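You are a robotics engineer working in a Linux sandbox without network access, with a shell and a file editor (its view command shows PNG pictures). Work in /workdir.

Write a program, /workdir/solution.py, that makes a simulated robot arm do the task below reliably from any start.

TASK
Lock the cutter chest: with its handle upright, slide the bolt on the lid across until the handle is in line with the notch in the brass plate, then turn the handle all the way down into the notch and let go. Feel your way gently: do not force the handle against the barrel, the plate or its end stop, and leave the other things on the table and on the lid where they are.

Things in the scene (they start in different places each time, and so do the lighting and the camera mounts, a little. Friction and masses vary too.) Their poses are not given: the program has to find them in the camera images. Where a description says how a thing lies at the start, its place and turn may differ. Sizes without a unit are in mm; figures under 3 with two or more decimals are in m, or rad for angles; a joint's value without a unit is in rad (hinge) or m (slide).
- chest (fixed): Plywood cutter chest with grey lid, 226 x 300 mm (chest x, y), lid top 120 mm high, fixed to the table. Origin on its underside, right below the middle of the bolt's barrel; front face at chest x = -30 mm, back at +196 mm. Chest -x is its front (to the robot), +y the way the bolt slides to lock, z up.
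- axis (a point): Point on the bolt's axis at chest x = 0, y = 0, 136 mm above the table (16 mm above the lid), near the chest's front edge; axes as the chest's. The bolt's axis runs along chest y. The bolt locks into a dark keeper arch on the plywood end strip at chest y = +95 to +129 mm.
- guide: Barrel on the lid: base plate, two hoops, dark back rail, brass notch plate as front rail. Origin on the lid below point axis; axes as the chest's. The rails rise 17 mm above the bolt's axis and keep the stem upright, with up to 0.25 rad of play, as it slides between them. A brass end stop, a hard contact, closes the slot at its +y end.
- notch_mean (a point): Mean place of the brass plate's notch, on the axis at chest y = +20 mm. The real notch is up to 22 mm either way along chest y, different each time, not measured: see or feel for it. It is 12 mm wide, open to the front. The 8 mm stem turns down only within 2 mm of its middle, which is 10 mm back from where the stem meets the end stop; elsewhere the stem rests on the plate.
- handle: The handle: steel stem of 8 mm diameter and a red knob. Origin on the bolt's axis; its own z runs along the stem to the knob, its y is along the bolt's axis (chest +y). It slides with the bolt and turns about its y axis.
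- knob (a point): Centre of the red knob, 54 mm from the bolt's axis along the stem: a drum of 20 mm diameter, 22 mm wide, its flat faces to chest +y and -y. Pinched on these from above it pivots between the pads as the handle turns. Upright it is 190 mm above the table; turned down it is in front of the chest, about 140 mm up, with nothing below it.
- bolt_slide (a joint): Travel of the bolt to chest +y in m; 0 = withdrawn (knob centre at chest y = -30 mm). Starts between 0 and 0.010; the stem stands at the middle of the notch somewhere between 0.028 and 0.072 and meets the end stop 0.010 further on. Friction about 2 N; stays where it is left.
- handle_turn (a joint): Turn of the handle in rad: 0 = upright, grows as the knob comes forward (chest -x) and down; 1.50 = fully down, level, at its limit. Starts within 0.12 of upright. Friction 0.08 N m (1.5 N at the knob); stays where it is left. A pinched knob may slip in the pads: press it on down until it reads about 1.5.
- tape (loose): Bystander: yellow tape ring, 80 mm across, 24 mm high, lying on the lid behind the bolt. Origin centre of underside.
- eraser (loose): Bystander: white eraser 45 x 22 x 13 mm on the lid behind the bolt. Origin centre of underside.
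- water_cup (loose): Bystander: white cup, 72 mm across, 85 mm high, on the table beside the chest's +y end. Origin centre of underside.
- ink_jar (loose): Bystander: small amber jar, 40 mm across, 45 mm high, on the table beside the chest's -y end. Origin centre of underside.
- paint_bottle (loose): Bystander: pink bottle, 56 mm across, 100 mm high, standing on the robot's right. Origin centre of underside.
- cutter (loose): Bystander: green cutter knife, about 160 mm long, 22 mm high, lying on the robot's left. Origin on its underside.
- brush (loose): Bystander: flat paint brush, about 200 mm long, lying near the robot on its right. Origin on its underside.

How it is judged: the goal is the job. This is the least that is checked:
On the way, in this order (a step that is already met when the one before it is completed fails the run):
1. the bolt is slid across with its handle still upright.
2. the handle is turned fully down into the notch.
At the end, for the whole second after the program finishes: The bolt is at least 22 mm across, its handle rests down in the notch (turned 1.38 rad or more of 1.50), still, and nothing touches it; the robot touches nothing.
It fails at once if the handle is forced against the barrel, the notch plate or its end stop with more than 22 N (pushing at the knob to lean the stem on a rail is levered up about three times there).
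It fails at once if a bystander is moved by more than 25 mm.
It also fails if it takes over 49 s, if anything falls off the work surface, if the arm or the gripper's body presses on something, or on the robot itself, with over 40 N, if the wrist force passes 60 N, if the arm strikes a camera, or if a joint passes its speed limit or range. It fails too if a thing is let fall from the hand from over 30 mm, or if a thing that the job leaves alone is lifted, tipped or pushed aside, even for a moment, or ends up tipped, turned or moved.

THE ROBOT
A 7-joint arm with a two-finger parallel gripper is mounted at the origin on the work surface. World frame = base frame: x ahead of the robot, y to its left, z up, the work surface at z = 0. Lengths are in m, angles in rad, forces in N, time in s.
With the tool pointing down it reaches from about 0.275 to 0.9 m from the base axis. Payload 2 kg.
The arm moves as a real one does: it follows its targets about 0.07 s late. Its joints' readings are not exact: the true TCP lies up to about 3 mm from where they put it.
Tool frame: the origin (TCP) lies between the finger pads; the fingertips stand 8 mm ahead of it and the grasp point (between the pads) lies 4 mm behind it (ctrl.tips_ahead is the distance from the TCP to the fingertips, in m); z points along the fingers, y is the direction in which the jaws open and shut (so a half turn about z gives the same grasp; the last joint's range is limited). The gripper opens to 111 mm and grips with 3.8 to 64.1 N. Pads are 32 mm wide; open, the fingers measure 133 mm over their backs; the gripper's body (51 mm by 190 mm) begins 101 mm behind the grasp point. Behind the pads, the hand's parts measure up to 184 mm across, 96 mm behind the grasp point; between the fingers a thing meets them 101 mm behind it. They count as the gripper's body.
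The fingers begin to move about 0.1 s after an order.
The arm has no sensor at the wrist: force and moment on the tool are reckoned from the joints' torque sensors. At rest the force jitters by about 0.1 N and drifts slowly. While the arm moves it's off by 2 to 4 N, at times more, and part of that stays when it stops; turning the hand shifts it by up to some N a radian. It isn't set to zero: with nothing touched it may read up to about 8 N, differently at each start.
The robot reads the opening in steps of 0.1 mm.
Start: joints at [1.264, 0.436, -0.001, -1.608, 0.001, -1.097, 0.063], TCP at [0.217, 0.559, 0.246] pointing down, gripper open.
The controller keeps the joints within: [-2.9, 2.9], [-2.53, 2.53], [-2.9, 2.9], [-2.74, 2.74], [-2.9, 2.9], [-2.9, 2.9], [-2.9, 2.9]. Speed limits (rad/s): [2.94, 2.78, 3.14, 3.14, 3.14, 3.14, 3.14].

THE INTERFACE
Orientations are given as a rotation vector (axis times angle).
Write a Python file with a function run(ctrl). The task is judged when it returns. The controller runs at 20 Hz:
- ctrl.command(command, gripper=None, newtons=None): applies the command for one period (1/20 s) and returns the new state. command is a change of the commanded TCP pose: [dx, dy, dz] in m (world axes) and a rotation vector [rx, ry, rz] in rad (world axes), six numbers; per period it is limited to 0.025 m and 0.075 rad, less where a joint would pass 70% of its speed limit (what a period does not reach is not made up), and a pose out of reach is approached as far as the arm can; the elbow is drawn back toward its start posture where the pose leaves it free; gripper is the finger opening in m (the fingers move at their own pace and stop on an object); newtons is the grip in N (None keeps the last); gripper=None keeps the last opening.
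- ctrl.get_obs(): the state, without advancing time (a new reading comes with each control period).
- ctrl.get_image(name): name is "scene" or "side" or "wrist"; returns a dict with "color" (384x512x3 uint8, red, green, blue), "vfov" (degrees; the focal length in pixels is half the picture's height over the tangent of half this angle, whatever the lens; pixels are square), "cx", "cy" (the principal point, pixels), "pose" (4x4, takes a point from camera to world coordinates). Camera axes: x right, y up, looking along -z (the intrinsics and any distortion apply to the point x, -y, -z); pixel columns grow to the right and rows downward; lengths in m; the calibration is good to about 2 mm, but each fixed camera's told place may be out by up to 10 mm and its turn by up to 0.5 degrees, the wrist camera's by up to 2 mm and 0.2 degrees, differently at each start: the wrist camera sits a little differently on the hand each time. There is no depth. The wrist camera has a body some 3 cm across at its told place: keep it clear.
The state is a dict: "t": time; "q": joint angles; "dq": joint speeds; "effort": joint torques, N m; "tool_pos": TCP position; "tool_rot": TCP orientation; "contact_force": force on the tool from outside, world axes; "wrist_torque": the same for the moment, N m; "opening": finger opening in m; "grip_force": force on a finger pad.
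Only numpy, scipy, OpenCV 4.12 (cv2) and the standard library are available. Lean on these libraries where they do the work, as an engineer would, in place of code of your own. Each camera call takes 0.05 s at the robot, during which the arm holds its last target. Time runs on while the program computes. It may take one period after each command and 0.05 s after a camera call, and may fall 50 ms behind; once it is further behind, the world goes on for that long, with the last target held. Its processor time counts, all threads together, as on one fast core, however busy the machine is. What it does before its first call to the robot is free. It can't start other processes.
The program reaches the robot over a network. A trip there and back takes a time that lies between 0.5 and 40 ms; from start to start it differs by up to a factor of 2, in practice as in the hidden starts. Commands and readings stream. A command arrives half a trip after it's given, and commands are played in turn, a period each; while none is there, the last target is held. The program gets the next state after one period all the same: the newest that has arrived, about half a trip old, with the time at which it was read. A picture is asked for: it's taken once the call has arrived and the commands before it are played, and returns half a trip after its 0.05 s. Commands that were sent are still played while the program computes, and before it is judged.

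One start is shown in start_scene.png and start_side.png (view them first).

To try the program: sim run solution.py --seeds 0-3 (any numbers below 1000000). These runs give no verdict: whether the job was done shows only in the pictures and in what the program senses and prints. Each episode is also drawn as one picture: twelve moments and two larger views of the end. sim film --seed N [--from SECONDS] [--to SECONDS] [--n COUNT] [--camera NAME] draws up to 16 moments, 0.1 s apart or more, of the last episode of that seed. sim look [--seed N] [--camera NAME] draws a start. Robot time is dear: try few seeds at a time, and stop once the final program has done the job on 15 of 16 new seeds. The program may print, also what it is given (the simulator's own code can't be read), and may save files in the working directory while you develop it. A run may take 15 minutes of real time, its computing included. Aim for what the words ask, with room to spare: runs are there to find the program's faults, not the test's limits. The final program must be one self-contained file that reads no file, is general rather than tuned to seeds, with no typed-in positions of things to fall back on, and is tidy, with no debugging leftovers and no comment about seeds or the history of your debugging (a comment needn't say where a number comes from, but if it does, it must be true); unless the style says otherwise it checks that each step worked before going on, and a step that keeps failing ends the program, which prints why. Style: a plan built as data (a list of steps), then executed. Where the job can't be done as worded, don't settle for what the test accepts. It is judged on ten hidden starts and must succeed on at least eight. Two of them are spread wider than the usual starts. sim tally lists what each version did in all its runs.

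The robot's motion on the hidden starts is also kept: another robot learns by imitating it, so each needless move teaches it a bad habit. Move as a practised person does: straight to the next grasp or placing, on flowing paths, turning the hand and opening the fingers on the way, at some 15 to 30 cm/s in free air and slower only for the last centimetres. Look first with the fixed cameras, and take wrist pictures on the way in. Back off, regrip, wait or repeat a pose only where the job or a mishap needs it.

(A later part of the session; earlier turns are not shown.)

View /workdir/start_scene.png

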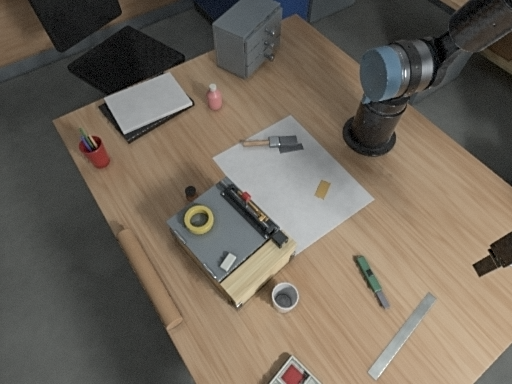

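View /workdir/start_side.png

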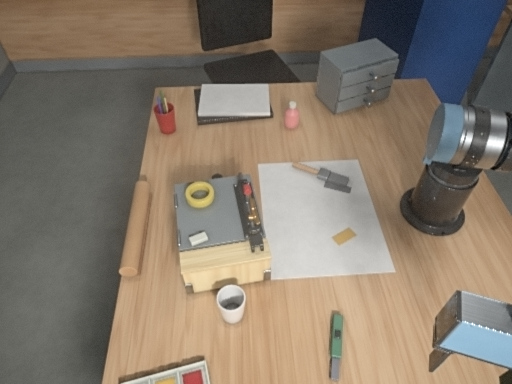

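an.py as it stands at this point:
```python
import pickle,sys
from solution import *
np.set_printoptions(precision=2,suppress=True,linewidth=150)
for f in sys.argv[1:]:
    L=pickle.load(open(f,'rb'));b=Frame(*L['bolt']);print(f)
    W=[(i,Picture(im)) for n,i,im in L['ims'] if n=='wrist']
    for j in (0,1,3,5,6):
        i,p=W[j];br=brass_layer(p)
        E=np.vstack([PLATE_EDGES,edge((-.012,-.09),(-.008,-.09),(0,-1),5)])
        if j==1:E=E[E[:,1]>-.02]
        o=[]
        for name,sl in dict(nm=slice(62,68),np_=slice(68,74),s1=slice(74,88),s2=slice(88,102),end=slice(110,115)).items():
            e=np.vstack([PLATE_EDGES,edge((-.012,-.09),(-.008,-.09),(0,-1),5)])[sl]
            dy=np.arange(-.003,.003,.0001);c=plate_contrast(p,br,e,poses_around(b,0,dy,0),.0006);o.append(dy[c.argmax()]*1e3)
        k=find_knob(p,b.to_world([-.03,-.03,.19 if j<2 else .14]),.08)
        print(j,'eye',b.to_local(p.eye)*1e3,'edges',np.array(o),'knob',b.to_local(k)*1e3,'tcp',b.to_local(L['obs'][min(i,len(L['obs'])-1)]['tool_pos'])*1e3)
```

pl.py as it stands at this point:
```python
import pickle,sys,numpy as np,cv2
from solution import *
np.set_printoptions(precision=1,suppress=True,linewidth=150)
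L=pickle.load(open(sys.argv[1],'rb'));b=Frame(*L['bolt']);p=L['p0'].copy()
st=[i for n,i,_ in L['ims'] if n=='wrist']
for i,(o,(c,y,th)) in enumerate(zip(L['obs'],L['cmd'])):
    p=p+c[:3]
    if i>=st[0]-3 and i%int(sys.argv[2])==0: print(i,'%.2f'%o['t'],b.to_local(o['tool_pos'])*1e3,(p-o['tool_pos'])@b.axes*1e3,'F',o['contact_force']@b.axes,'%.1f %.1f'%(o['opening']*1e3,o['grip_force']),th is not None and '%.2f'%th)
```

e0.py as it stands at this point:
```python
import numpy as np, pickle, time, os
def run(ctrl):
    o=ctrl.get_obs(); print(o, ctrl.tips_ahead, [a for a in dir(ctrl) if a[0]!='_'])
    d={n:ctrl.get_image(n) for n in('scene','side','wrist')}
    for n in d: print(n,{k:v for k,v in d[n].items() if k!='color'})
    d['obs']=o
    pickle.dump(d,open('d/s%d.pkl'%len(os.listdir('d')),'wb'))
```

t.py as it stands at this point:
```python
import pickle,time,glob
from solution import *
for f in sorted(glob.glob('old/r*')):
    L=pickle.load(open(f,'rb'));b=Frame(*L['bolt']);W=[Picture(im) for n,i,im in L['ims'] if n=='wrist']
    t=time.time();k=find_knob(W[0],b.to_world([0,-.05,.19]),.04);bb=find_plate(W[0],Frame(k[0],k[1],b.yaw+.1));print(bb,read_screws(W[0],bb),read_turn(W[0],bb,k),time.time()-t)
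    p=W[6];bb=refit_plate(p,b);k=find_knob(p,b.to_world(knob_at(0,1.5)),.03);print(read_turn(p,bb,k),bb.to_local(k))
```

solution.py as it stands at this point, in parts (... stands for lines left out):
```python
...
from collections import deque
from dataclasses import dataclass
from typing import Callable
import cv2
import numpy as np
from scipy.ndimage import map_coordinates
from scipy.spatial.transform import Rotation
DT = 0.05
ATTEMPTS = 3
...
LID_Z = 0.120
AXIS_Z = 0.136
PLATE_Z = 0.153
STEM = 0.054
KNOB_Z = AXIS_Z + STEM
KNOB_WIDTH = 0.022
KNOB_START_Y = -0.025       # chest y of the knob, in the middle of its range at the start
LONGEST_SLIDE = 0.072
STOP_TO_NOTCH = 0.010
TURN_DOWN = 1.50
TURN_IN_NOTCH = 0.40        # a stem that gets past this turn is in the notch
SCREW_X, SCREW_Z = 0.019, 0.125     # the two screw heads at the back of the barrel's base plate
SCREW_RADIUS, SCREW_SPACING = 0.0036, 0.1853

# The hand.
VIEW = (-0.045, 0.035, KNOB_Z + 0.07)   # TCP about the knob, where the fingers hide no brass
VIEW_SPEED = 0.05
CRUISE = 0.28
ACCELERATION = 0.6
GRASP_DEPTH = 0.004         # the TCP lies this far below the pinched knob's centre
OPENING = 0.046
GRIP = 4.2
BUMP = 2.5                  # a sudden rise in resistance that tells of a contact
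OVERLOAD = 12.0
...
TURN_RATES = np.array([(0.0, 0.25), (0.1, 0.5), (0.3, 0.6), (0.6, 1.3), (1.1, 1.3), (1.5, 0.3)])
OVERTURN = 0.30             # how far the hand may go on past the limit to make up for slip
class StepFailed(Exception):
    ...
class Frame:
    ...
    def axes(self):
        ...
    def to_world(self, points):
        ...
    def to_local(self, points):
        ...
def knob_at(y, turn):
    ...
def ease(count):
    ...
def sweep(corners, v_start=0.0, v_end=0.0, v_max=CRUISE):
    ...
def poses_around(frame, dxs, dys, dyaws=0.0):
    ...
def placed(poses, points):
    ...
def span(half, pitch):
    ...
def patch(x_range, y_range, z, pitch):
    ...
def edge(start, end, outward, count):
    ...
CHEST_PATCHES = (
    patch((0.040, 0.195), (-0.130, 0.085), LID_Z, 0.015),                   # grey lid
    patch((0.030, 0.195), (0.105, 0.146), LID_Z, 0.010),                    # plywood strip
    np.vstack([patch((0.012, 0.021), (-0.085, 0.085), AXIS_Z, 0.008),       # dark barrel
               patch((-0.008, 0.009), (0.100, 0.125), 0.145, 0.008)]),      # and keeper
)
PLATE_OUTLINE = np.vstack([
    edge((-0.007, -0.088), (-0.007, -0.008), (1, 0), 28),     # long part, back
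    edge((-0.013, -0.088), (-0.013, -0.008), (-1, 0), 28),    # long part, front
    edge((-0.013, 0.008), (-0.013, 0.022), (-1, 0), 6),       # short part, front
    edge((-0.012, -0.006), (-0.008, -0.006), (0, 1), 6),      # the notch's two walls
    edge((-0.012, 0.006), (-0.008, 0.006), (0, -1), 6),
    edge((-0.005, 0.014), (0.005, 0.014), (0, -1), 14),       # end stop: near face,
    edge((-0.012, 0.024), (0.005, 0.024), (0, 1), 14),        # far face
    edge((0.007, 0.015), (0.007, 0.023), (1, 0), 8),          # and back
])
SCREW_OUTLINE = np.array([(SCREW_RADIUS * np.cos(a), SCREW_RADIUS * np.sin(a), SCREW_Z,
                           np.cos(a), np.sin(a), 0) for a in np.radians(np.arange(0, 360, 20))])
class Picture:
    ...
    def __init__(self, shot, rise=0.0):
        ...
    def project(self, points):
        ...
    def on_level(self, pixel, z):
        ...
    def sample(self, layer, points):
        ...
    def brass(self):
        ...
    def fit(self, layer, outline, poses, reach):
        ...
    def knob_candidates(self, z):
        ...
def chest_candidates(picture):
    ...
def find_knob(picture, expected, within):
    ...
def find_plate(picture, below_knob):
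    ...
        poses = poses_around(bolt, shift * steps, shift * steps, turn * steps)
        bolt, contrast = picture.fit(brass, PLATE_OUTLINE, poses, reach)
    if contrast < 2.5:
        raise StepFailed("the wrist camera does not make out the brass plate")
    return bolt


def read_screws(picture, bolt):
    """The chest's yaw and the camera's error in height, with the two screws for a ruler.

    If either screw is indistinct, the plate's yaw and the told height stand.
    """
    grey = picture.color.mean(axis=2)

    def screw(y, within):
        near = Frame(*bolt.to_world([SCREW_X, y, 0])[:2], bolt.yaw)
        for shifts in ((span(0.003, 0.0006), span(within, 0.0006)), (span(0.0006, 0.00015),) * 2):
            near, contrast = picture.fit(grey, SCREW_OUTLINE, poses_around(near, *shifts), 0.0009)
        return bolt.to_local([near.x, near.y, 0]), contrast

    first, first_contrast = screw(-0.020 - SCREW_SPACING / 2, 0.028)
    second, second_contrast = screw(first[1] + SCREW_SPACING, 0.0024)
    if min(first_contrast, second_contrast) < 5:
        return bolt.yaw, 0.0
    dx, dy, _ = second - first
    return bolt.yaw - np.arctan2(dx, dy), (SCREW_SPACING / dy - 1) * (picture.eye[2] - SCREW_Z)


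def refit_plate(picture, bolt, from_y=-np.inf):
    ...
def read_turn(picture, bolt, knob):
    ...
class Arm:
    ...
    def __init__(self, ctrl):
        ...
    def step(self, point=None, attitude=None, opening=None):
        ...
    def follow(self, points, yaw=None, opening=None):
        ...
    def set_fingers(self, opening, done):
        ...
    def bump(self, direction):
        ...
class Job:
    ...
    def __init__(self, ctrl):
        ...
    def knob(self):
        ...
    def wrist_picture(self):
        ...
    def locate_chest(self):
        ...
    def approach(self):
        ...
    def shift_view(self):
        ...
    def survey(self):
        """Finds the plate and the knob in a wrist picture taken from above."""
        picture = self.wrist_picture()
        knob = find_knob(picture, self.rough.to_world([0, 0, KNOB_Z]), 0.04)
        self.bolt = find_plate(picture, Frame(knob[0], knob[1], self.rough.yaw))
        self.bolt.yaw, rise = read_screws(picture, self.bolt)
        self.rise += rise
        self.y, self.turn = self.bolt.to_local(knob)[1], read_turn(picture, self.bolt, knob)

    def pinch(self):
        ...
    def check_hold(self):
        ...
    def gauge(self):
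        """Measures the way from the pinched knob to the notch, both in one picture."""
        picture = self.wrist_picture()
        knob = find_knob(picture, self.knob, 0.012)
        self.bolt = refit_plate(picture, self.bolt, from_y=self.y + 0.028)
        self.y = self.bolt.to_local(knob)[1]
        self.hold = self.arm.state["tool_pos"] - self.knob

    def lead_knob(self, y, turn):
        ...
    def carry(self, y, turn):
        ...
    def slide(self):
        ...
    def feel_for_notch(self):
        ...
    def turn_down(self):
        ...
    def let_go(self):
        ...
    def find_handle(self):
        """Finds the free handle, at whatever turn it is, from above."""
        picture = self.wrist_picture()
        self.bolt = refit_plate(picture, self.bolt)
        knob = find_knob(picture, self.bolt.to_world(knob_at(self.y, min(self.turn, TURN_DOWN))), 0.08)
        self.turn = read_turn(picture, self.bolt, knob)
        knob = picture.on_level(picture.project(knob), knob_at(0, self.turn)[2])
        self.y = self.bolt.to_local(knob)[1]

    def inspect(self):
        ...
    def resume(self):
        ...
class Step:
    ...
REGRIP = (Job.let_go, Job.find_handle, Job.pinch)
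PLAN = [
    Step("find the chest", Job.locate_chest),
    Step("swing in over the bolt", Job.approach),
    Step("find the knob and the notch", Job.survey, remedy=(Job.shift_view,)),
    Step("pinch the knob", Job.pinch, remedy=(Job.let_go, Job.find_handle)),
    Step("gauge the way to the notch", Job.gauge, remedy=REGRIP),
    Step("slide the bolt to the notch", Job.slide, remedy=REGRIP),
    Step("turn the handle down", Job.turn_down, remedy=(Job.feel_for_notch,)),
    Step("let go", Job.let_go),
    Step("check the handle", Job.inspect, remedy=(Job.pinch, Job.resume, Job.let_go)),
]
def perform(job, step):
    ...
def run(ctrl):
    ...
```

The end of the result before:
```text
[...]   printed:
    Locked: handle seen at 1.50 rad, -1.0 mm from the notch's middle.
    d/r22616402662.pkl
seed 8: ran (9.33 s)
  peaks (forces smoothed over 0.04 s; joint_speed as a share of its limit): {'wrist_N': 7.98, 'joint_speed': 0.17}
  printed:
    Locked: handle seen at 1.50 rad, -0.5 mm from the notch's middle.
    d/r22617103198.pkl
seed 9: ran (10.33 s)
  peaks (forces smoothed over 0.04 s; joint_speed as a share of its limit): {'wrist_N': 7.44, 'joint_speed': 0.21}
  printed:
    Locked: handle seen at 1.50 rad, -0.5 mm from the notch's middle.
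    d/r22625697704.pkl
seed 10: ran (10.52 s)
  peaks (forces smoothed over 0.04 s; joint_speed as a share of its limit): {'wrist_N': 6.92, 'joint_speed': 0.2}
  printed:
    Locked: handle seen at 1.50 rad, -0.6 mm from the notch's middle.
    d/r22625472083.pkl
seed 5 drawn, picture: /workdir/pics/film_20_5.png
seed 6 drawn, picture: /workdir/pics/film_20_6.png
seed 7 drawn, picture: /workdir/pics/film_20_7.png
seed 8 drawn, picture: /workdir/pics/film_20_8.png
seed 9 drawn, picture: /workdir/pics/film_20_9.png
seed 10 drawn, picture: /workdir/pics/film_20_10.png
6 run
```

```bash
cd /workdir; python3 - <<'E'
s=open('solution.py').read()
s=s.replace("def read_screws(picture, bolt):","def read_screws(picture, bolt, knob_y):")
s=s.replace("screw(-0.020 - SCREW_SPACING / 2, 0.028)","screw(knob_y - KNOB_TO_SCREW, 0.015)")
s=s.replace("0.0036, 0.1853\n","0.0036, 0.1853\nKNOB_TO_SCREW = 0.085       # roughly, from the knob at the start back to the screw at chest -y\n")
s=s.replace("""        self.bolt.yaw, rise = read_screws(picture, self.bolt)
        self.rise += rise
        self.y, self.turn = self.bolt.to_local(knob)[1], read_turn(picture, self.bolt, knob)
""","""        self.y = self.bolt.to_local(knob)[1]
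        self.bolt.yaw, self.rise = read_screws(picture, self.bolt, self.y)
        self.turn = read_turn(picture, self.bolt, knob)
""")
open('solution.py','w').write(s)
E
cat > an.py <<'E'
import pickle,sys,glob
from solution import *
import solution
np.set_printoptions(precision=2,suppress=True,linewidth=170)
T=[]
for f in sorted(glob.glob(sys.argv[1])):
    L=pickle.load(open(f,'rb'));b=Frame(*L['bolt'])
    I=[(i,im) for n,i,im in L['ims'] if n=='wrist'];W=[Picture(im) for i,im in I]
    cs=[];of=Picture.fit
    def nf(*a): r=of(*a);cs.append(r[1]);return r
    Picture.fit=nf
    k=find_knob(W[0],b.to_world([0,-.05,.19]),.05);b0=find_plate(W[0],Frame(k[0],k[1],b.yaw));y0=b0.to_local(k)[1];yaw,rise=read_screws(W[0],b0,y0);py=b0.yaw;b0.yaw=yaw
    p=Picture(I[1][1],rise);k1=find_knob(p,k,.02);b1=refit_plate(p,b0,y0+.028)
    q=Picture(I[-1][1],rise);b2=refit_plate(q,b1);k2=find_knob(q,b2.to_world(knob_at(0,1.5)),.03)
    Picture.fit=of
    m=[max(c[0] for c in chest_candidates(Picture(im)) or [(0,)]) for n,i,im in L['ims'] if n!='wrist']
    yaw2,rise2=read_screws(Picture(I[-1][1]),b2,y0)
    tc=lambda i:b1.to_local(L['obs'][min(i,len(L['obs'])-1)]['tool_pos'])
    th=[c[2] or 0 for c in L['cmd']];ie=int(np.argmax(th));im=[i for i in range(I[1][0],len(th)) if th[i]>.22][0]
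    print(f[-9:-4],'yaw %.3f (%+.3f,%+.3f) rise %+.1f %+.1f y0 %.1f th0 %+.2f d01 %+.1f k1-tcp %+.1f tcp@.2 %+.1f tcp@end %+.1f d12 %+.1f k2 %+.1f x %.1f thmax %.2f'%(yaw,py-yaw,yaw2-yaw,rise*1e3,rise2*1e3,y0*1e3,th[I[0][0]],b0.to_local([b1.x,b1.y,0])[1]*1e3,(b1.to_local(k1)-tc(I[1][0]))[1]*1e3,tc(im)[1]*1e3,tc(ie)[1]*1e3,b1.to_local([b2.x,b2.y,0])[1]*1e3,b2.to_local(k2)[1]*1e3,b2.to_local(k2)[0]*1e3,max(th)),np.array(m),np.array(cs)[[3,5,7,9,11]].round(1))
    T+=[cv2.resize(im['color'][y:y+130,130:390],None,fx=1.25,fy=1.25) for (i,im),y in zip((I[0],I[1],I[-1]),(100,160,110))]
while len(T)%6:T.append(T[0]*0)
cv2.imwrite('o.png',np.vstack([np.hstack(T[i:i+6]) for i in range(0,len(T),6)])[...,::-1])
E
python3 an.py 'd/r*'; python3 pl.py d/r22625472083.pkl 1
```

View /workdir/pics/film_20_6.png

```text
89897 yaw 0.174 (+0.002,-0.002) rise -1.3 -1.1 y0 -38.5 th0 +0.00 d01 -1.2 k1-tcp -1.1 tcp@.2 +1.2 tcp@end +0.7 d12 +0.8 k2 -1.0 x -54.1 thmax 1.59 [0.89 0.92] [4.3 7.9 7.3 5.7 4.8]
97957 yaw 0.061 (+0.006,+0.002) rise +0.8 +1.3 y0 -46.2 th0 -0.09 d01 -1.3 k1-tcp -1.3 tcp@.2 +1.7 tcp@end +1.1 d12 +1.1 k2 -0.6 x -53.4 thmax 1.58 [0.93 0.85] [4.8 8.8 8.1 6.5 5.8]
02662 yaw 0.075 (-0.002,+0.002) rise -0.8 +0.0 y0 -27.5 th0 +0.04 d01 -1.9 k1-tcp +0.2 tcp@.2 +0.2 tcp@end -0.3 d12 +0.8 k2 -0.9 x -53.8 thmax 1.59 [0.88 0.89] [4.8 7.6 8.1 6.1 5.8]
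03198 yaw 0.569 (-0.001,-0.002) rise -0.8 -0.9 y0 -31.3 th0 -0.11 d01 -1.1 k1-tcp -0.0 tcp@.2 +0.4 tcp@end -0.2 d12 +0.5 k2 -0.4 x -53.6 thmax 1.58 [0.78 0.69] [ 5.   9.3 10.1  5.8  5.7]
72083 yaw -0.354 (+0.002,-0.003) rise +1.1 +2.0 y0 -60.3 th0 -0.06 d01 -1.4 k1-tcp +0.7 tcp@.2 -0.6 tcp@end -0.9 d12 +1.0 k2 -0.8 x -54.1 thmax 1.58 [0.85 0.58] [4.9 7.5 6.8 6.2 5.4]
97704 yaw 0.230 (+0.006,+0.001) rise -0.5 -0.4 y0 -42.7 th0 -0.08 d01 -1.3 k1-tcp -1.6 tcp@.2 +2.0 tcp@end +1.4 d12 +0.8 k2 -0.4 x -53.7 thmax 1.59 [0.89 0.82] [4.3 8.1 8.  5.5 5.5]
61 3.23 [-56.  -16.  263.9] [ 5.3 -1.6 -2. ] F [1.  7.7 3.9] 46.0 0.0 False
62 3.27 [-52.5 -18.3 262.7] [ 4.5 -1.5 -1.8] F [1.  8.1 4.4] 46.0 0.0 False
63 3.33 [-49.5 -20.2 261.6] [ 3.6 -1.3 -1.6] F [0.7 8.5 3.9] 46.0 0.0 False
64 3.44 [-45.8 -22.6 259.6] [ 2.3 -0.7 -0.7] F [0.5 8.6 4.2] 46.0 0.0 -0.06
65 3.49 [-45.2 -22.9 259.3] [ 5.  -3.  -2.1] F [-0.2  9.1  4.3] 46.0 0.0 -0.06
66 3.54 [-43.3 -23.6 259. ] [ 7.4 -5.7 -4. ] F [-0.1  9.6  4.2] 46.0 0.0 -0.06
67 3.59 [-39.4 -25.2 257.9] [ 8.9 -8.3 -5.9] F [0.  9.9 4.2] 46.0 0.0 -0.06
68 3.64 [-34.2 -28.2 255.7] [ 9.2 -9.6 -7.2] F [1.1 9.5 4.5] 46.0 0.0 -0.06
69 3.69 [-28.4 -32.6 252.4] [ 8.6 -9.3 -7.8] F [1.4 9.  4.9] 46.0 0.0 -0.06
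70 3.74 [-22.6 -37.8 248.2] [ 7.8 -8.  -8.2] F [1.9 8.2 4.3] 46.0 0.0 -0.06
71 3.79 [-17.2 -42.9 243.4] [ 6.9 -6.4 -8.6] F [1.3 8.2 4.6] 46.0 0.0 -0.06
72 3.84 [-12.3 -47.5 238. ] [ 6.  -4.9 -9.2] F [1.3 7.6 3.9] 46.0 0.0 -0.06
73 3.89 [ -8.  -51.4 232.1] [ 4.8 -3.5 -9.7] F [1.  8.3 3.7] 46.0 0.0 -0.06
74 3.94 [ -4.4 -54.5 225.7] [ 3.5 -2.2 -9.7] F [1.3 8.5 3.5] 46.0 0.0 -0.06
75 3.99 [ -1.2 -56.8 219.3] [ 1.8 -1.2 -9.2] F [2.2 8.2 3.5] 46.0 0.0 -0.06
76 4.04 [  0.9 -58.2 212.9] [ 0.8 -0.5 -8.2] F [1.8 7.8 2.8] 46.0 0.0 -0.06
77 4.09 [  1.8 -59.  206.9] [ 0.5 -0.2 -6.9] F [1.5 8.  2.5] 46.0 0.0 -0.06
78 4.14 [  2.2 -59.4 201.7] [ 0.5 -0.2 -5.8] F [1.4 8.3 2.5] 46.0 0.0 -0.06
79 4.19 [  2.4 -59.3 197.3] [ 0.5 -0.3 -4.8] F [1.2 7.8 3. ] 46.0 0.0 -0.06
80 4.24 [  2.5 -59.2 193.7] [ 0.4 -0.6 -4. ] F [0.8 8.7 3.7] 46.0 0.0 -0.06
81 4.29 [  2.7 -59.1 191. ] [ 0.3 -0.7 -3.2] F [0.9 8.8 3.4] 46.0 0.0 -0.06
82 4.34 [  2.8 -59.  188.8] [ 0.2 -0.8 -2.3] F [1.  8.6 3.6] 46.0 0.0 -0.06
83 4.39 [  2.9 -58.9 187.3] [ 0.1 -0.9 -1.4] F [1.3 8.3 3.5] 46.0 0.0 -0.06
84 4.44 [  2.9 -59.  186.3] [ 0.1 -0.8 -0.4] F [1.2 8.1 3.3] 46.0 0.0 -0.06
85 4.49 [  2.9 -59.2 185.6] [ 0.1 -0.6  0.3] F [1.4 8.3 3.3] 46.0 0.0 -0.06
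86 4.54 [  2.9 -59.3 185.2] [ 0.1 -0.5  0.7] F [1.3 7.9 3.4] 42.7 0.0 -0.06
87 4.59 [  3.  -59.4 185.2] [ 0.1 -0.4  0.7] F [1.2 7.8 3.4] 32.2 0.0 -0.06
88 4.64 [  3.  -59.9 185.4] [0.  0.1 0.5] F [0.5 7.6 2.8] 22.1 6.6 -0.06
89 4.69 [  3.  -59.9 185.4] [0.  0.1 0.5] F [ 1.4  6.8 -0.6] 22.0 4.2 -0.06
90 4.80 [  3.  -59.8 185.5] [ 0.   0.3 -0.1] F [ 1.8  6.7 -3.2] 22.0 4.2 -0.06
91 4.85 [  3.  -59.9 185.4] [-0.   1.2  0. ] F [1.3 7.4 0.5] 22.0 4.2 -0.06
92 4.90 [  3.  -59.8 185.4] [-0.1  2.6  0. ] F [0.9 5.5 1.4] 22.0 4.2 -0.06
93 4.95 [  3.  -59.2 185.4] [-0.2  3.9  0. ] F [1.1 5.4 0.4] 22.0 4.2 -0.06
94 5.00 [  3.  -57.6 185.4] [-0.4  4.8  0. ] F [ 1.5  5.6 -0.1] 22.0 4.2 -0.05
95 5.05 [  3.  -55.6 185.5] [-0.5  5.7  0. ] F [ 1.9  5.1 -0.9] 22.0 4.2 -0.05
96 5.10 [  2.9 -53.1 185.5] [-0.7  6.5  0. ] F [ 1.8  4.8 -1.6] 22.0 4.2 -0.05
97 5.15 [  2.9 -50.  185.5] [-0.8  7.  -0. ] F [ 2.3  4.1 -1.3] 22.0 4.2 -0.04
98 5.20 [  2.7 -46.3 185.5] [-0.9  7.2 -0. ] F [ 2.1  4.2 -1.6] 22.0 4.2 -0.04
99 5.25 [  2.6 -42.2 185.6] [-0.9  7.2 -0.1] F [ 2.4  4.4 -1.1] 22.0 4.2 -0.03
100 5.30 [  2.3 -37.9 185.6] [-0.9  7.  -0.1] F [ 2.9  4.4 -0.3] 22.0 4.2 -0.03
101 5.35 [  2.1 -33.5 185.6] [-0.9  6.7 -0.1] F [3.  5.1 0.8] 22.0 4.2 -0.03
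102 5.40 [  1.8 -29.1 185.6] [-0.9  6.3 -0.1] F [3.4 5.1 2. ] 22.0 4.2 -0.02
103 5.45 [  1.5 -24.8 185.6] [-0.8  5.9 -0.1] F [3.5 5.6 3.1] 22.0 4.2 -0.02
104 5.50 [  1.2 -20.7 185.7] [-0.7  5.4 -0.1] F [3.2 5.6 3. ] 22.0 4.2 -0.01
105 5.55 [  0.9 -16.8 185.7] [-0.6  4.8 -0.1] F [2.5 5.1 3. ] 22.1 4.2 -0.01
106 5.60 [  0.7 -13.2 185.7] [-0.5  4.2 -0.1] F [2.5 5.5 3.9] 22.1 4.2 -0.01
107 5.65 [  0.5 -10.  185.7] [-0.5  3.4 -0.1] F [2.1 5.  4.4] 22.1 4.2 -0.00
108 5.70 [  0.4  -7.3 185.7] [-0.4  2.7 -0.1] F [2.3 5.2 4.5] 22.1 4.2 -0.00
109 5.75 [  0.3  -5.  185.7] [-0.4  1.9 -0.1] F [2.3 4.8 4.6] 22.1 4.2 -0.00
110 5.80 [  0.2  -3.3 185.7] [-0.4  1.  -0.1] F [2.  5.  4.7] 22.1 4.2 -0.00
111 5.85 [  0.1  -2.1 185.7] [-0.3  0.1 -0.2] F [2.4 4.8 2.8] 22.1 4.2 0.00
112 5.90 [  0.1  -1.1 185.7] [-0.4 -0.9 -0.2] F [2.3 5.7 0.9] 22.1 4.2 0.00
113 5.95 [  0.1  -0.6 185.7] [-1.  -1.4 -0.2] F [2.8 5.9 1.7] 22.1 4.2 0.01
114 6.00 [ -0.2  -0.6 185.7] [-1.5 -1.4 -0.2] F [3.1 7.1 3.3] 22.1 4.2 0.03
115 6.05 [ -0.8  -0.6 185.7] [-1.7 -1.3 -0.2] F [3.3 8.2 3.3] 22.1 4.2 0.04
116 6.10 [ -1.6  -0.6 185.7] [-1.8 -1.3 -0.2] F [3.2 8.6 2.6] 22.0 4.2 0.06
117 6.15 [ -2.6  -0.7 185.6] [-1.9 -1.3 -0.3] F [3.7 9.4 2.4] 22.0 4.2 0.08
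118 6.20 [ -3.7  -0.7 185.6] [-2.  -1.3 -0.3] F [3.3 9.9 2.2] 22.0 4.2 0.10
119 6.25 [ -4.9  -0.8 185.5] [-2.2 -1.2 -0.4] F [ 3.1 10.6  2.1] 22.0 4.2 0.13
120 6.30 [ -6.2  -1.  185.4] [-2.3 -1.  -0.5] F [ 3.2 10.3  2.6] 22.0 4.2 0.15
121 6.35 [ -7.6  -1.2 185.2] [-2.3 -0.8 -0.5] F [ 3.4 10.5  2.8] 22.1 4.2 0.18
122 6.40 [ -9.   -1.4 185. ] [-2.3 -0.6 -0.6] F [ 3.  10.8  3.1] 22.1 4.2 0.21
123 6.45 [-10.4  -1.5 184.8] [-2.3 -0.5 -0.7] F [ 3.1 11.   3.3] 22.1 4.2 0.23
124 6.50 [-11.9  -1.6 184.5] [-2.4 -0.4 -0.8] F [ 3.1 10.5  4.1] 22.1 4.2 0.26
125 6.55 [-13.3  -1.7 184.1] [-2.4 -0.3 -0.9] F [ 3.3 10.4  4.6] 22.1 4.2 0.29
126 6.60 [-14.8  -1.7 183.7] [-2.5 -0.2 -1. ] F [ 3.7 10.4  5. ] 22.1 4.2 0.32
127 6.65 [-16.4  -1.8 183.3] [-2.6 -0.2 -1.1] F [ 3.4 10.1  4.8] 22.1 4.2 0.35
128 6.70 [-17.9  -1.9 182.7] [-2.8 -0.1 -1.2] F [ 3.4 10.1  5.2] 22.1 4.2 0.39
129 6.75 [-19.6  -2.1 182. ] [-3.2  0.1 -1.5] F [ 3.1 10.6  5.7] 22.0 4.2 0.43
130 6.80 [-21.5  -2.3 181.2] [-3.5  0.4 -1.7] F [ 3.1 10.1  5.7] 22.0 4.2 0.48
131 6.85 [-23.6  -2.7 180.3] [-3.8  0.7 -2.1] F [ 2.9 10.   5.7] 22.0 4.2 0.53
132 6.90 [-25.8  -2.8 179.1] [-4.2  0.9 -2.5] F [ 2.8 10.2  5.5] 22.0 4.2 0.58
133 6.95 [-28.3  -2.9 177.6] [-4.5  0.9 -3. ] F [ 2.9 10.1  5.6] 22.0 4.2 0.65
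134 7.00 [-31.   -2.8 175.9] [-4.5  0.8 -3.5] F [3.1 9.7 5. ] 22.0 4.2 0.71
135 7.05 [-33.8  -2.7 173.8] [-4.2  0.8 -3.8] F [3.  9.2 4.7] 22.0 4.2 0.78
136 7.10 [-36.6  -2.7 171.5] [-3.8  0.7 -4. ] F [3.1 8.4 4.5] 22.0 4.2 0.84
137 7.15 [-39.3  -2.6 169.1] [-3.4  0.7 -4.3] F [3.5 8.4 4.8] 22.0 4.2 0.91
138 7.20 [-41.8  -2.6 166.5] [-3.   0.6 -4.5] F [3.2 8.6 4.8] 22.1 4.2 0.97
139 7.25 [-44.1  -2.6 163.7] [-2.6  0.6 -4.7] F [2.8 8.1 5.4] 22.1 4.2 1.04
140 7.30 [-46.   -2.5 161.1] [-2.4  0.6 -5.2] F [2.5 7.2 6.2] 22.1 4.2 1.10
141 7.35 [-47.7  -2.5 158.5] [-2.2  0.5 -5.7] F [1.8 7.6 7.1] 22.1 4.2 1.17
142 7.40 [-49.2  -2.5 155.6] [-1.8  0.5 -5.7] F [1.2 7.9 7.3] 22.1 4.2 1.22
143 7.45 [-50.7  -2.5 152.5] [-1.2  0.5 -5.2] F [0.6 8.1 7.1] 22.1 4.2 1.27
144 7.50 [-51.9  -2.4 149.5] [-0.6  0.4 -4.4] F [0.6 7.  7.2] 22.1 4.2 1.32
145 7.55 [-52.9  -2.4 146.7] [-0.1  0.4 -3.5] F [-0.1  5.3  6.7] 22.1 4.2 1.35
146 7.60 [-53.6  -2.2 144.2] [ 0.3  0.2 -2.8] F [-0.6  5.4  6.2] 22.1 4.2 1.39
147 7.65 [-54.1  -2.  142. ] [ 0.5 -0.  -2.2] F [-1.   5.6  6.2] 22.1 4.2 1.42
148 7.70 [-54.4  -1.8 140.3] [ 0.6 -0.2 -1.8] F [-0.6  5.5  6.1] 22.1 4.2 1.44
149 7.75 [-54.6  -1.6 138.8] [ 0.7 -0.3 -1.5] F [-0.4  5.7  6.1] 22.1 4.2 1.46
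150 7.80 [-54.7  -1.6 137.5] [ 0.7 -0.3 -1.3] F [-0.9  6.2  5.8] 22.1 4.2 1.48
151 7.85 [-54.8  -1.7 136.5] [ 0.7 -0.3 -1.2] F [-1.4  6.4  5.6] 22.1 4.2 1.50
152 7.90 [-54.9  -1.7 135.6] [ 0.8 -0.3 -1.1] F [-2.   6.4  5.7] 22.1 4.2 1.52
153 7.95 [-54.9  -1.7 134.7] [ 0.8 -0.3 -1. ] F [-2.4  6.9  6. ] 22.1 4.2 1.53
154 8.00 [-54.9  -1.7 134. ] [ 0.8 -0.3 -1.1] F [-2.8  6.7  5.9] 22.0 4.2 1.55
155 8.05 [-54.9  -1.7 133.2] [ 0.8 -0.3 -1.1] F [-3.1  6.9  6.1] 22.0 4.2 1.56
156 8.10 [-54.8  -1.7 132.4] [ 0.8 -0.3 -1.2] F [-3.7  7.4  9.1] 22.0 4.2 1.58
157 8.15 [-54.5  -1.7 131.8] [ 0.4 -0.3 -0.6] F [-3.6  7.8  9.7] 22.0 4.2 1.58
158 8.20 [-54.3  -1.7 131.4] [ 0.2 -0.3 -0.2] F [-3.2  7.7 10.1] 22.0 4.2 1.58
159 8.25 [-53.6  -1.6 131.2] [-0.5 -0.4  0. ] F [-0.1  8.   3.7] 25.4 0.0 1.58
160 8.30 [-52.9  -1.4 131.2] [-1.2 -0.6  0.1] F [0.7 8.3 4. ] 35.7 0.0 1.58
161 8.35 [-52.8  -1.4 131.2] [-1.3 -0.6  1.1] F [0.7 8.1 4.2] 42.5 0.0 1.58
162 8.40 [-53.   -1.5 131.1] [-1.1 -0.5  3.6] F [1.1 8.4 4. ] 44.8 0.0 1.58
163 8.45 [-54.1  -1.8 131.6] [-0.  -0.1  7. ] F [0.9 8.5 3.1] 45.5 0.0 1.58
164 8.50 [-55.3  -2.2 133.7] [ 1.2  0.2 10.4] F [0.4 8.1 2.4] 45.9 0.0 1.58
165 8.55 [-55.7  -2.4 138. ] [ 1.6  0.4 13.1] F [0.3 8.  2.3] 46.0 0.0 1.58
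166 8.60 [-55.5  -2.4 144.4] [ 1.4  0.4 15. ] F [0.5 8.  3.3] 46.0 0.0 1.58
167 8.65 [-55.   -2.3 152.7] [ 0.9  0.3 14.7] F [0.6 7.7 3.8] 46.0 0.0 1.58
168 8.70 [-54.4  -2.1 161.8] [ 0.3  0.1 12.8] F [0.1 7.8 3.3] 46.0 0.0 1.58
169 8.75 [-53.7  -1.9 170.8] [-0.3 -0.1 10.3] F [0.4 8.2 3.5] 46.0 0.0 1.58
170 8.80 [-53.3  -1.8 178.7] [-0.8 -0.2  8.1] F [-0.2  6.7  2.9] 46.0 0.0 1.58
171 8.85 [-53.2  -1.7 185.4] [-0.9 -0.3  6.4] F [-0.2  7.4  3.1] 46.0 0.0 1.58
172 8.90 [-53.3  -1.7 190.9] [-0.8 -0.3  5.3] F [0.3 7.1 3.5] 46.0 0.0 1.58
173 8.95 [-53.5  -1.7 195.2] [-0.6 -0.2  4.4] F [0.8 7.4 3.4] 46.0 0.0 1.58
174 9.00 [-53.7  -1.8 198.7] [-0.4 -0.2  3.8] F [0.9 7.5 3.3] 46.0 0.0 1.58
175 9.05 [-53.8  -1.9 201.4] [-0.3 -0.1  3. ] F [1.6 7.3 3.5] 46.0 0.0 1.58
176 9.10 [-53.9  -1.9 203.5] [-0.2 -0.1  2.2] F [1.7 6.8 3.3] 46.0 0.0 1.58
177 9.15 [-53.9  -1.9 205. ] [-0.2 -0.   1.3] F [1.5 6.8 3.2] 46.0 0.0 1.58
```

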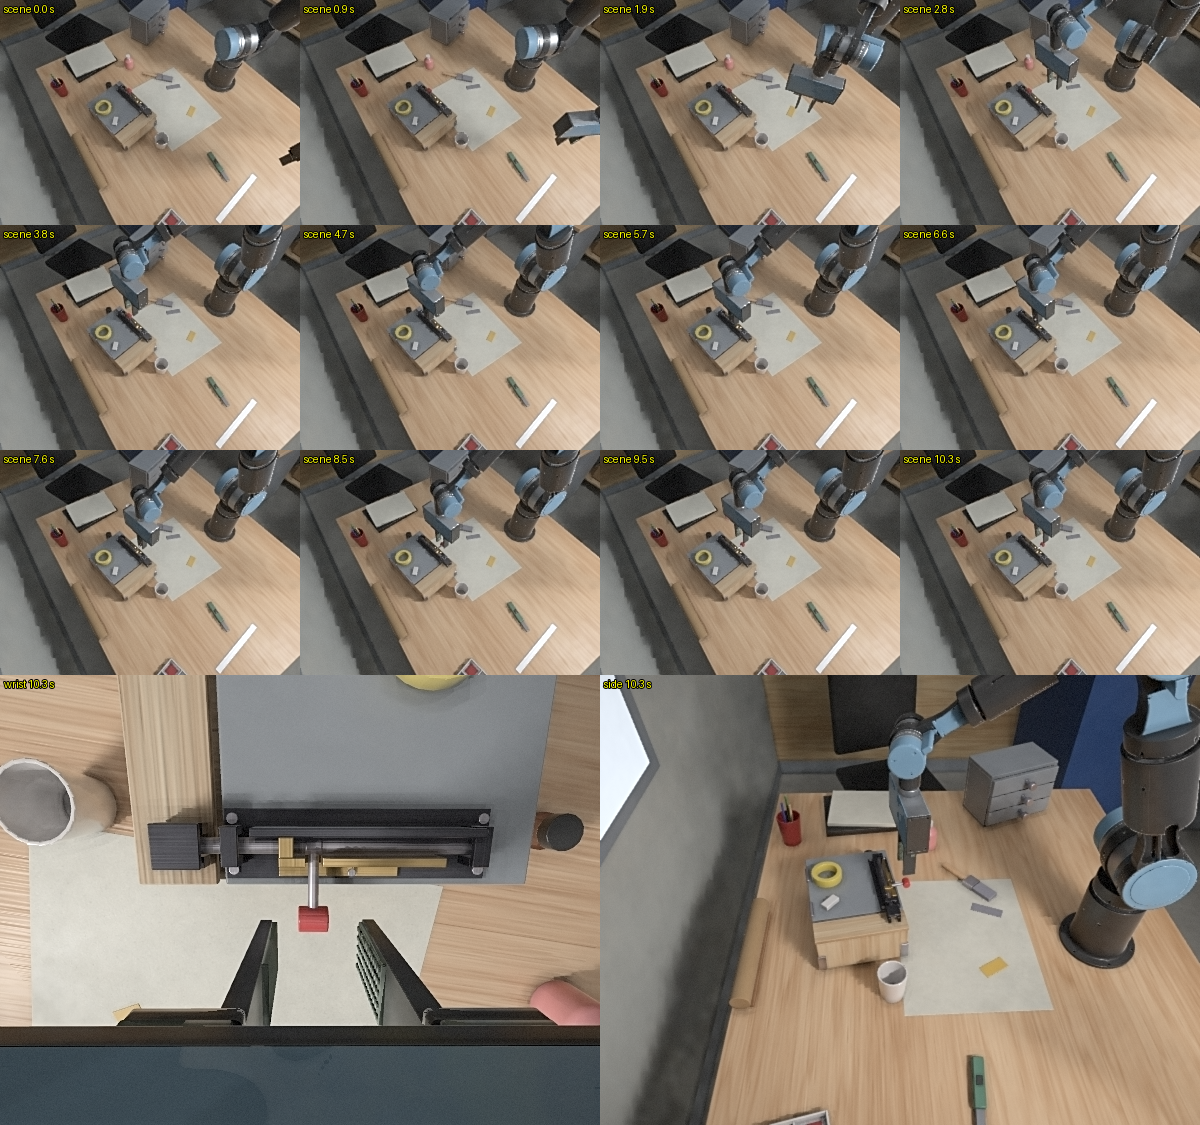

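```bash
cd /workdir; cat > e0.py <<'E'
import pickle,time
def run(ctrl):
    d={n:ctrl.get_image(n) for n in('scene','side')}
    pickle.dump(d,open('d/s%d.pkl'%(time.time_ns()//1000%10**11),'wb'))
E
sim run e0.py --seeds 100-123 | tail -1
cat > t.py <<'E'
import pickle,glob
from solution import *
D=[pickle.load(open(f,'rb')) for f in sorted(glob.glob('d/s*'))]
D+=[{n:im for n,i,im in pickle.load(open(f,'rb'))['ims']} for f in sorted(glob.glob('d/r*'))]
R=[]
for d in D:
    C=[sorted(chest_candidates(Picture(d[n])),key=lambda t:-t[0])+[(0,Frame(0,0,0))]*2 for n in('scene','side')]
    a,b=C[0][0],C[1][0]
    R.append((min(a[0],b[0]),d))
    print('%.2f %.2f | %.2f %.2f | %.3f %.3f %+.2f | d %.0f %+.2f'%(a[0],b[0],C[0][1][0],C[1][1][0],a[1].x,a[1].y,a[1].yaw,1e3*np.hypot(a[1].x-b[1].x,a[1].y-b[1].y),a[1].yaw-b[1].yaw))
R.sort(key=lambda t:t[0])
cv2.imwrite('o.png',np.vstack([np.hstack([cv2.resize(d[n]['color'][110:340,110:340],None,fx=1.7,fy=1.7) for _,d in R[:5]]) for n in('scene','side')])[...,::-1])
E
python3 t.py
mv d/r* old/
cat > inj.txt <<'E'

_g=Job.gauge
def g(s):
    _g(s)
    import os
    e=ERR
    s.bolt=Frame(*s.bolt.to_world([0,e,0])[:2],s.bolt.yaw); s.y-=e
PLAN[4].action=g
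_f=Job.feel_for_notch
def f(s):
    b=s.bolt; print('feel at',s.turn); _f(s); print('felt notch',b.to_local([s.bolt.x,s.bolt.y,0])[1]+ERR)
PLAN[6].remedy=(f,)
E
for e in 0.004 -0.005; do (cat solution.py; echo "ERR=$e"; cat inj.txt wrap.txt) > dev.py; sim run dev.py --seeds 11-12; done
```

View /workdir/o.png

```text
24 run
0.85 0.91 | 0.34 0.34 | 0.523 -0.015 +0.29 | d 7 -0.03
0.89 0.87 | 0.43 0.34 | 0.529 0.055 +0.58 | d 8 -0.03
0.84 0.88 | 0.40 0.35 | 0.568 0.017 -0.02 | d 11 -0.01
0.94 0.70 | 0.20 0.38 | 0.560 0.081 -0.23 | d 7 -0.05
0.93 0.89 | 0.46 0.34 | 0.501 -0.147 -0.22 | d 12 -0.02
0.90 0.86 | 0.42 0.34 | 0.615 -0.039 -0.29 | d 10 -0.03
0.83 0.70 | 0.42 0.33 | 0.594 0.036 -0.30 | d 16 -0.07
0.80 0.88 | 0.39 0.37 | 0.538 0.072 -0.24 | d 3 -0.01
0.86 0.85 | 0.43 0.34 | 0.507 -0.050 -0.42 | d 12 -0.03
0.94 0.86 | 0.23 0.34 | 0.545 -0.020 -0.23 | d 6 -0.00
0.95 0.93 | 0.22 0.34 | 0.535 0.004 -0.04 | d 9 -0.02
0.88 0.89 | 0.20 0.34 | 0.525 -0.082 -0.07 | d 22 -0.01
0.88 0.92 | 0.38 0.34 | 0.612 -0.007 +0.43 | d 30 -0.01
0.82 0.86 | 0.21 0.34 | 0.490 0.110 -0.14 | d 5 -0.00
0.93 0.91 | 0.30 0.00 | 0.654 -0.180 +0.26 | d 15 -0.00
0.92 0.86 | 0.39 0.34 | 0.518 -0.157 -0.23 | d 14 -0.03
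0.86 0.87 | 0.37 0.34 | 0.669 -0.046 -0.02 | d 14 -0.01
0.93 0.90 | 0.49 0.34 | 0.512 -0.218 +0.19 | d 11 -0.01
0.85 0.90 | 0.38 0.34 | 0.671 -0.106 +0.16 | d 9 +0.01
0.88 0.87 | 0.38 0.34 | 0.520 0.057 +0.31 | d 6 -0.01
0.70 0.70 | 0.39 0.35 | 0.543 -0.056 +0.33 | d 11 +0.03
0.86 0.88 | 0.41 0.34 | 0.506 -0.019 -0.18 | d 7 -0.00
0.85 0.85 | 0.46 0.34 | 0.556 -0.050 -0.27 | d 31 -0.01
0.87 0.82 | 0.41 0.34 | 0.616 -0.001 +0.13 | d 13 +0.03
0.93 0.82 | 0.38 0.34 | 0.568 -0.168 -0.26 | d 11 -0.05
0.85 0.86 | 0.20 0.34 | 0.557 -0.077 -0.47 | d 25 -0.01
0.93 0.82 | 0.18 0.34 | 0.608 -0.208 -0.28 | d 4 -0.00
0.81 0.83 | 0.42 0.34 | 0.560 -0.051 -0.43 | d 14 -0.03
0.93 0.85 | 0.43 0.32 | 0.575 -0.051 +0.09 | d 7 -0.04
0.88 0.89 | 0.45 0.40 | 0.524 -0.044 +0.03 | d 10 -0.00
0.86 0.84 | 0.39 0.00 | 0.572 -0.015 +0.05 | d 10 -0.02
0.89 0.92 | 0.22 0.00 | 0.588 -0.126 +0.12 | d 10 -0.02
0.89 0.92 | 0.22 0.00 | 0.588 -0.126 +0.12 | d 10 -0.02
0.93 0.85 | 0.43 0.32 | 0.575 -0.051 +0.09 | d 7 -0.04
0.88 0.89 | 0.45 0.40 | 0.524 -0.044 +0.03 | d 10 -0.00
0.78 0.69 | 0.46 0.34 | 0.520 0.126 +0.57 | d 16 -0.09
0.85 0.58 | 0.32 0.34 | 0.593 -0.151 -0.35 | d 9 -0.06
0.89 0.82 | 0.40 0.34 | 0.573 -0.099 +0.21 | d 17 -0.05
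seed 11: ran (10.0 s)
  peaks (forces smoothed over 0.04 s; joint_speed as a share of its limit): {'wrist_N': 10.49, 'joint_speed': 0.2}
  printed:
    Locked: handle seen at 1.47 rad, +1.2 mm from the notch's middle.
    d/r22692612664.pkl
seed 12: ran (10.29 s)
  peaks (forces smoothed over 0.04 s; joint_speed as a share of its limit): {'wrist_N': 9.73, 'joint_speed': 0.17}
  printed:
    Locked: handle seen at 1.50 rad, +1.8 mm from the notch's middle.
    d/r22692088443.pkl
seed 11 drawn, picture: /workdir/pics/film_46_11.png
seed 12 drawn, picture: /workdir/pics/film_46_12.png
2 run
seed 11: ran (13.4 s)
  peaks (forces smoothed over 0.04 s; joint_speed as a share of its limit): {'wrist_N': 8.3, 'joint_speed': 0.2}
  printed:
    Could not turn the handle down: the stem rests on the plate.
    feel at 0.3217274961754945
    felt notch -0.0007389278306696523
    Locked: handle seen at 1.50 rad, -1.2 mm from the notch's middle.
    d/r22701913448.pkl
seed 12: ran (13.59 s)
  peaks (forces smoothed over 0.04 s; joint_speed as a share of its limit): {'wrist_N': 7.95, 'joint_speed': 0.17}
  printed:
    Could not turn the handle down: the stem rests on the plate.
    feel at 0.3217274961754945
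    felt notch -0.0004955475371020892
    Locked: handle seen at 1.50 rad, -0.3 mm from the notch's middle.
    d/r22702473393.pkl
seed 11 drawn, picture: /workdir/pics/film_48_11.png
seed 12 drawn, picture: /workdir/pics/film_48_12.png
2 run
```

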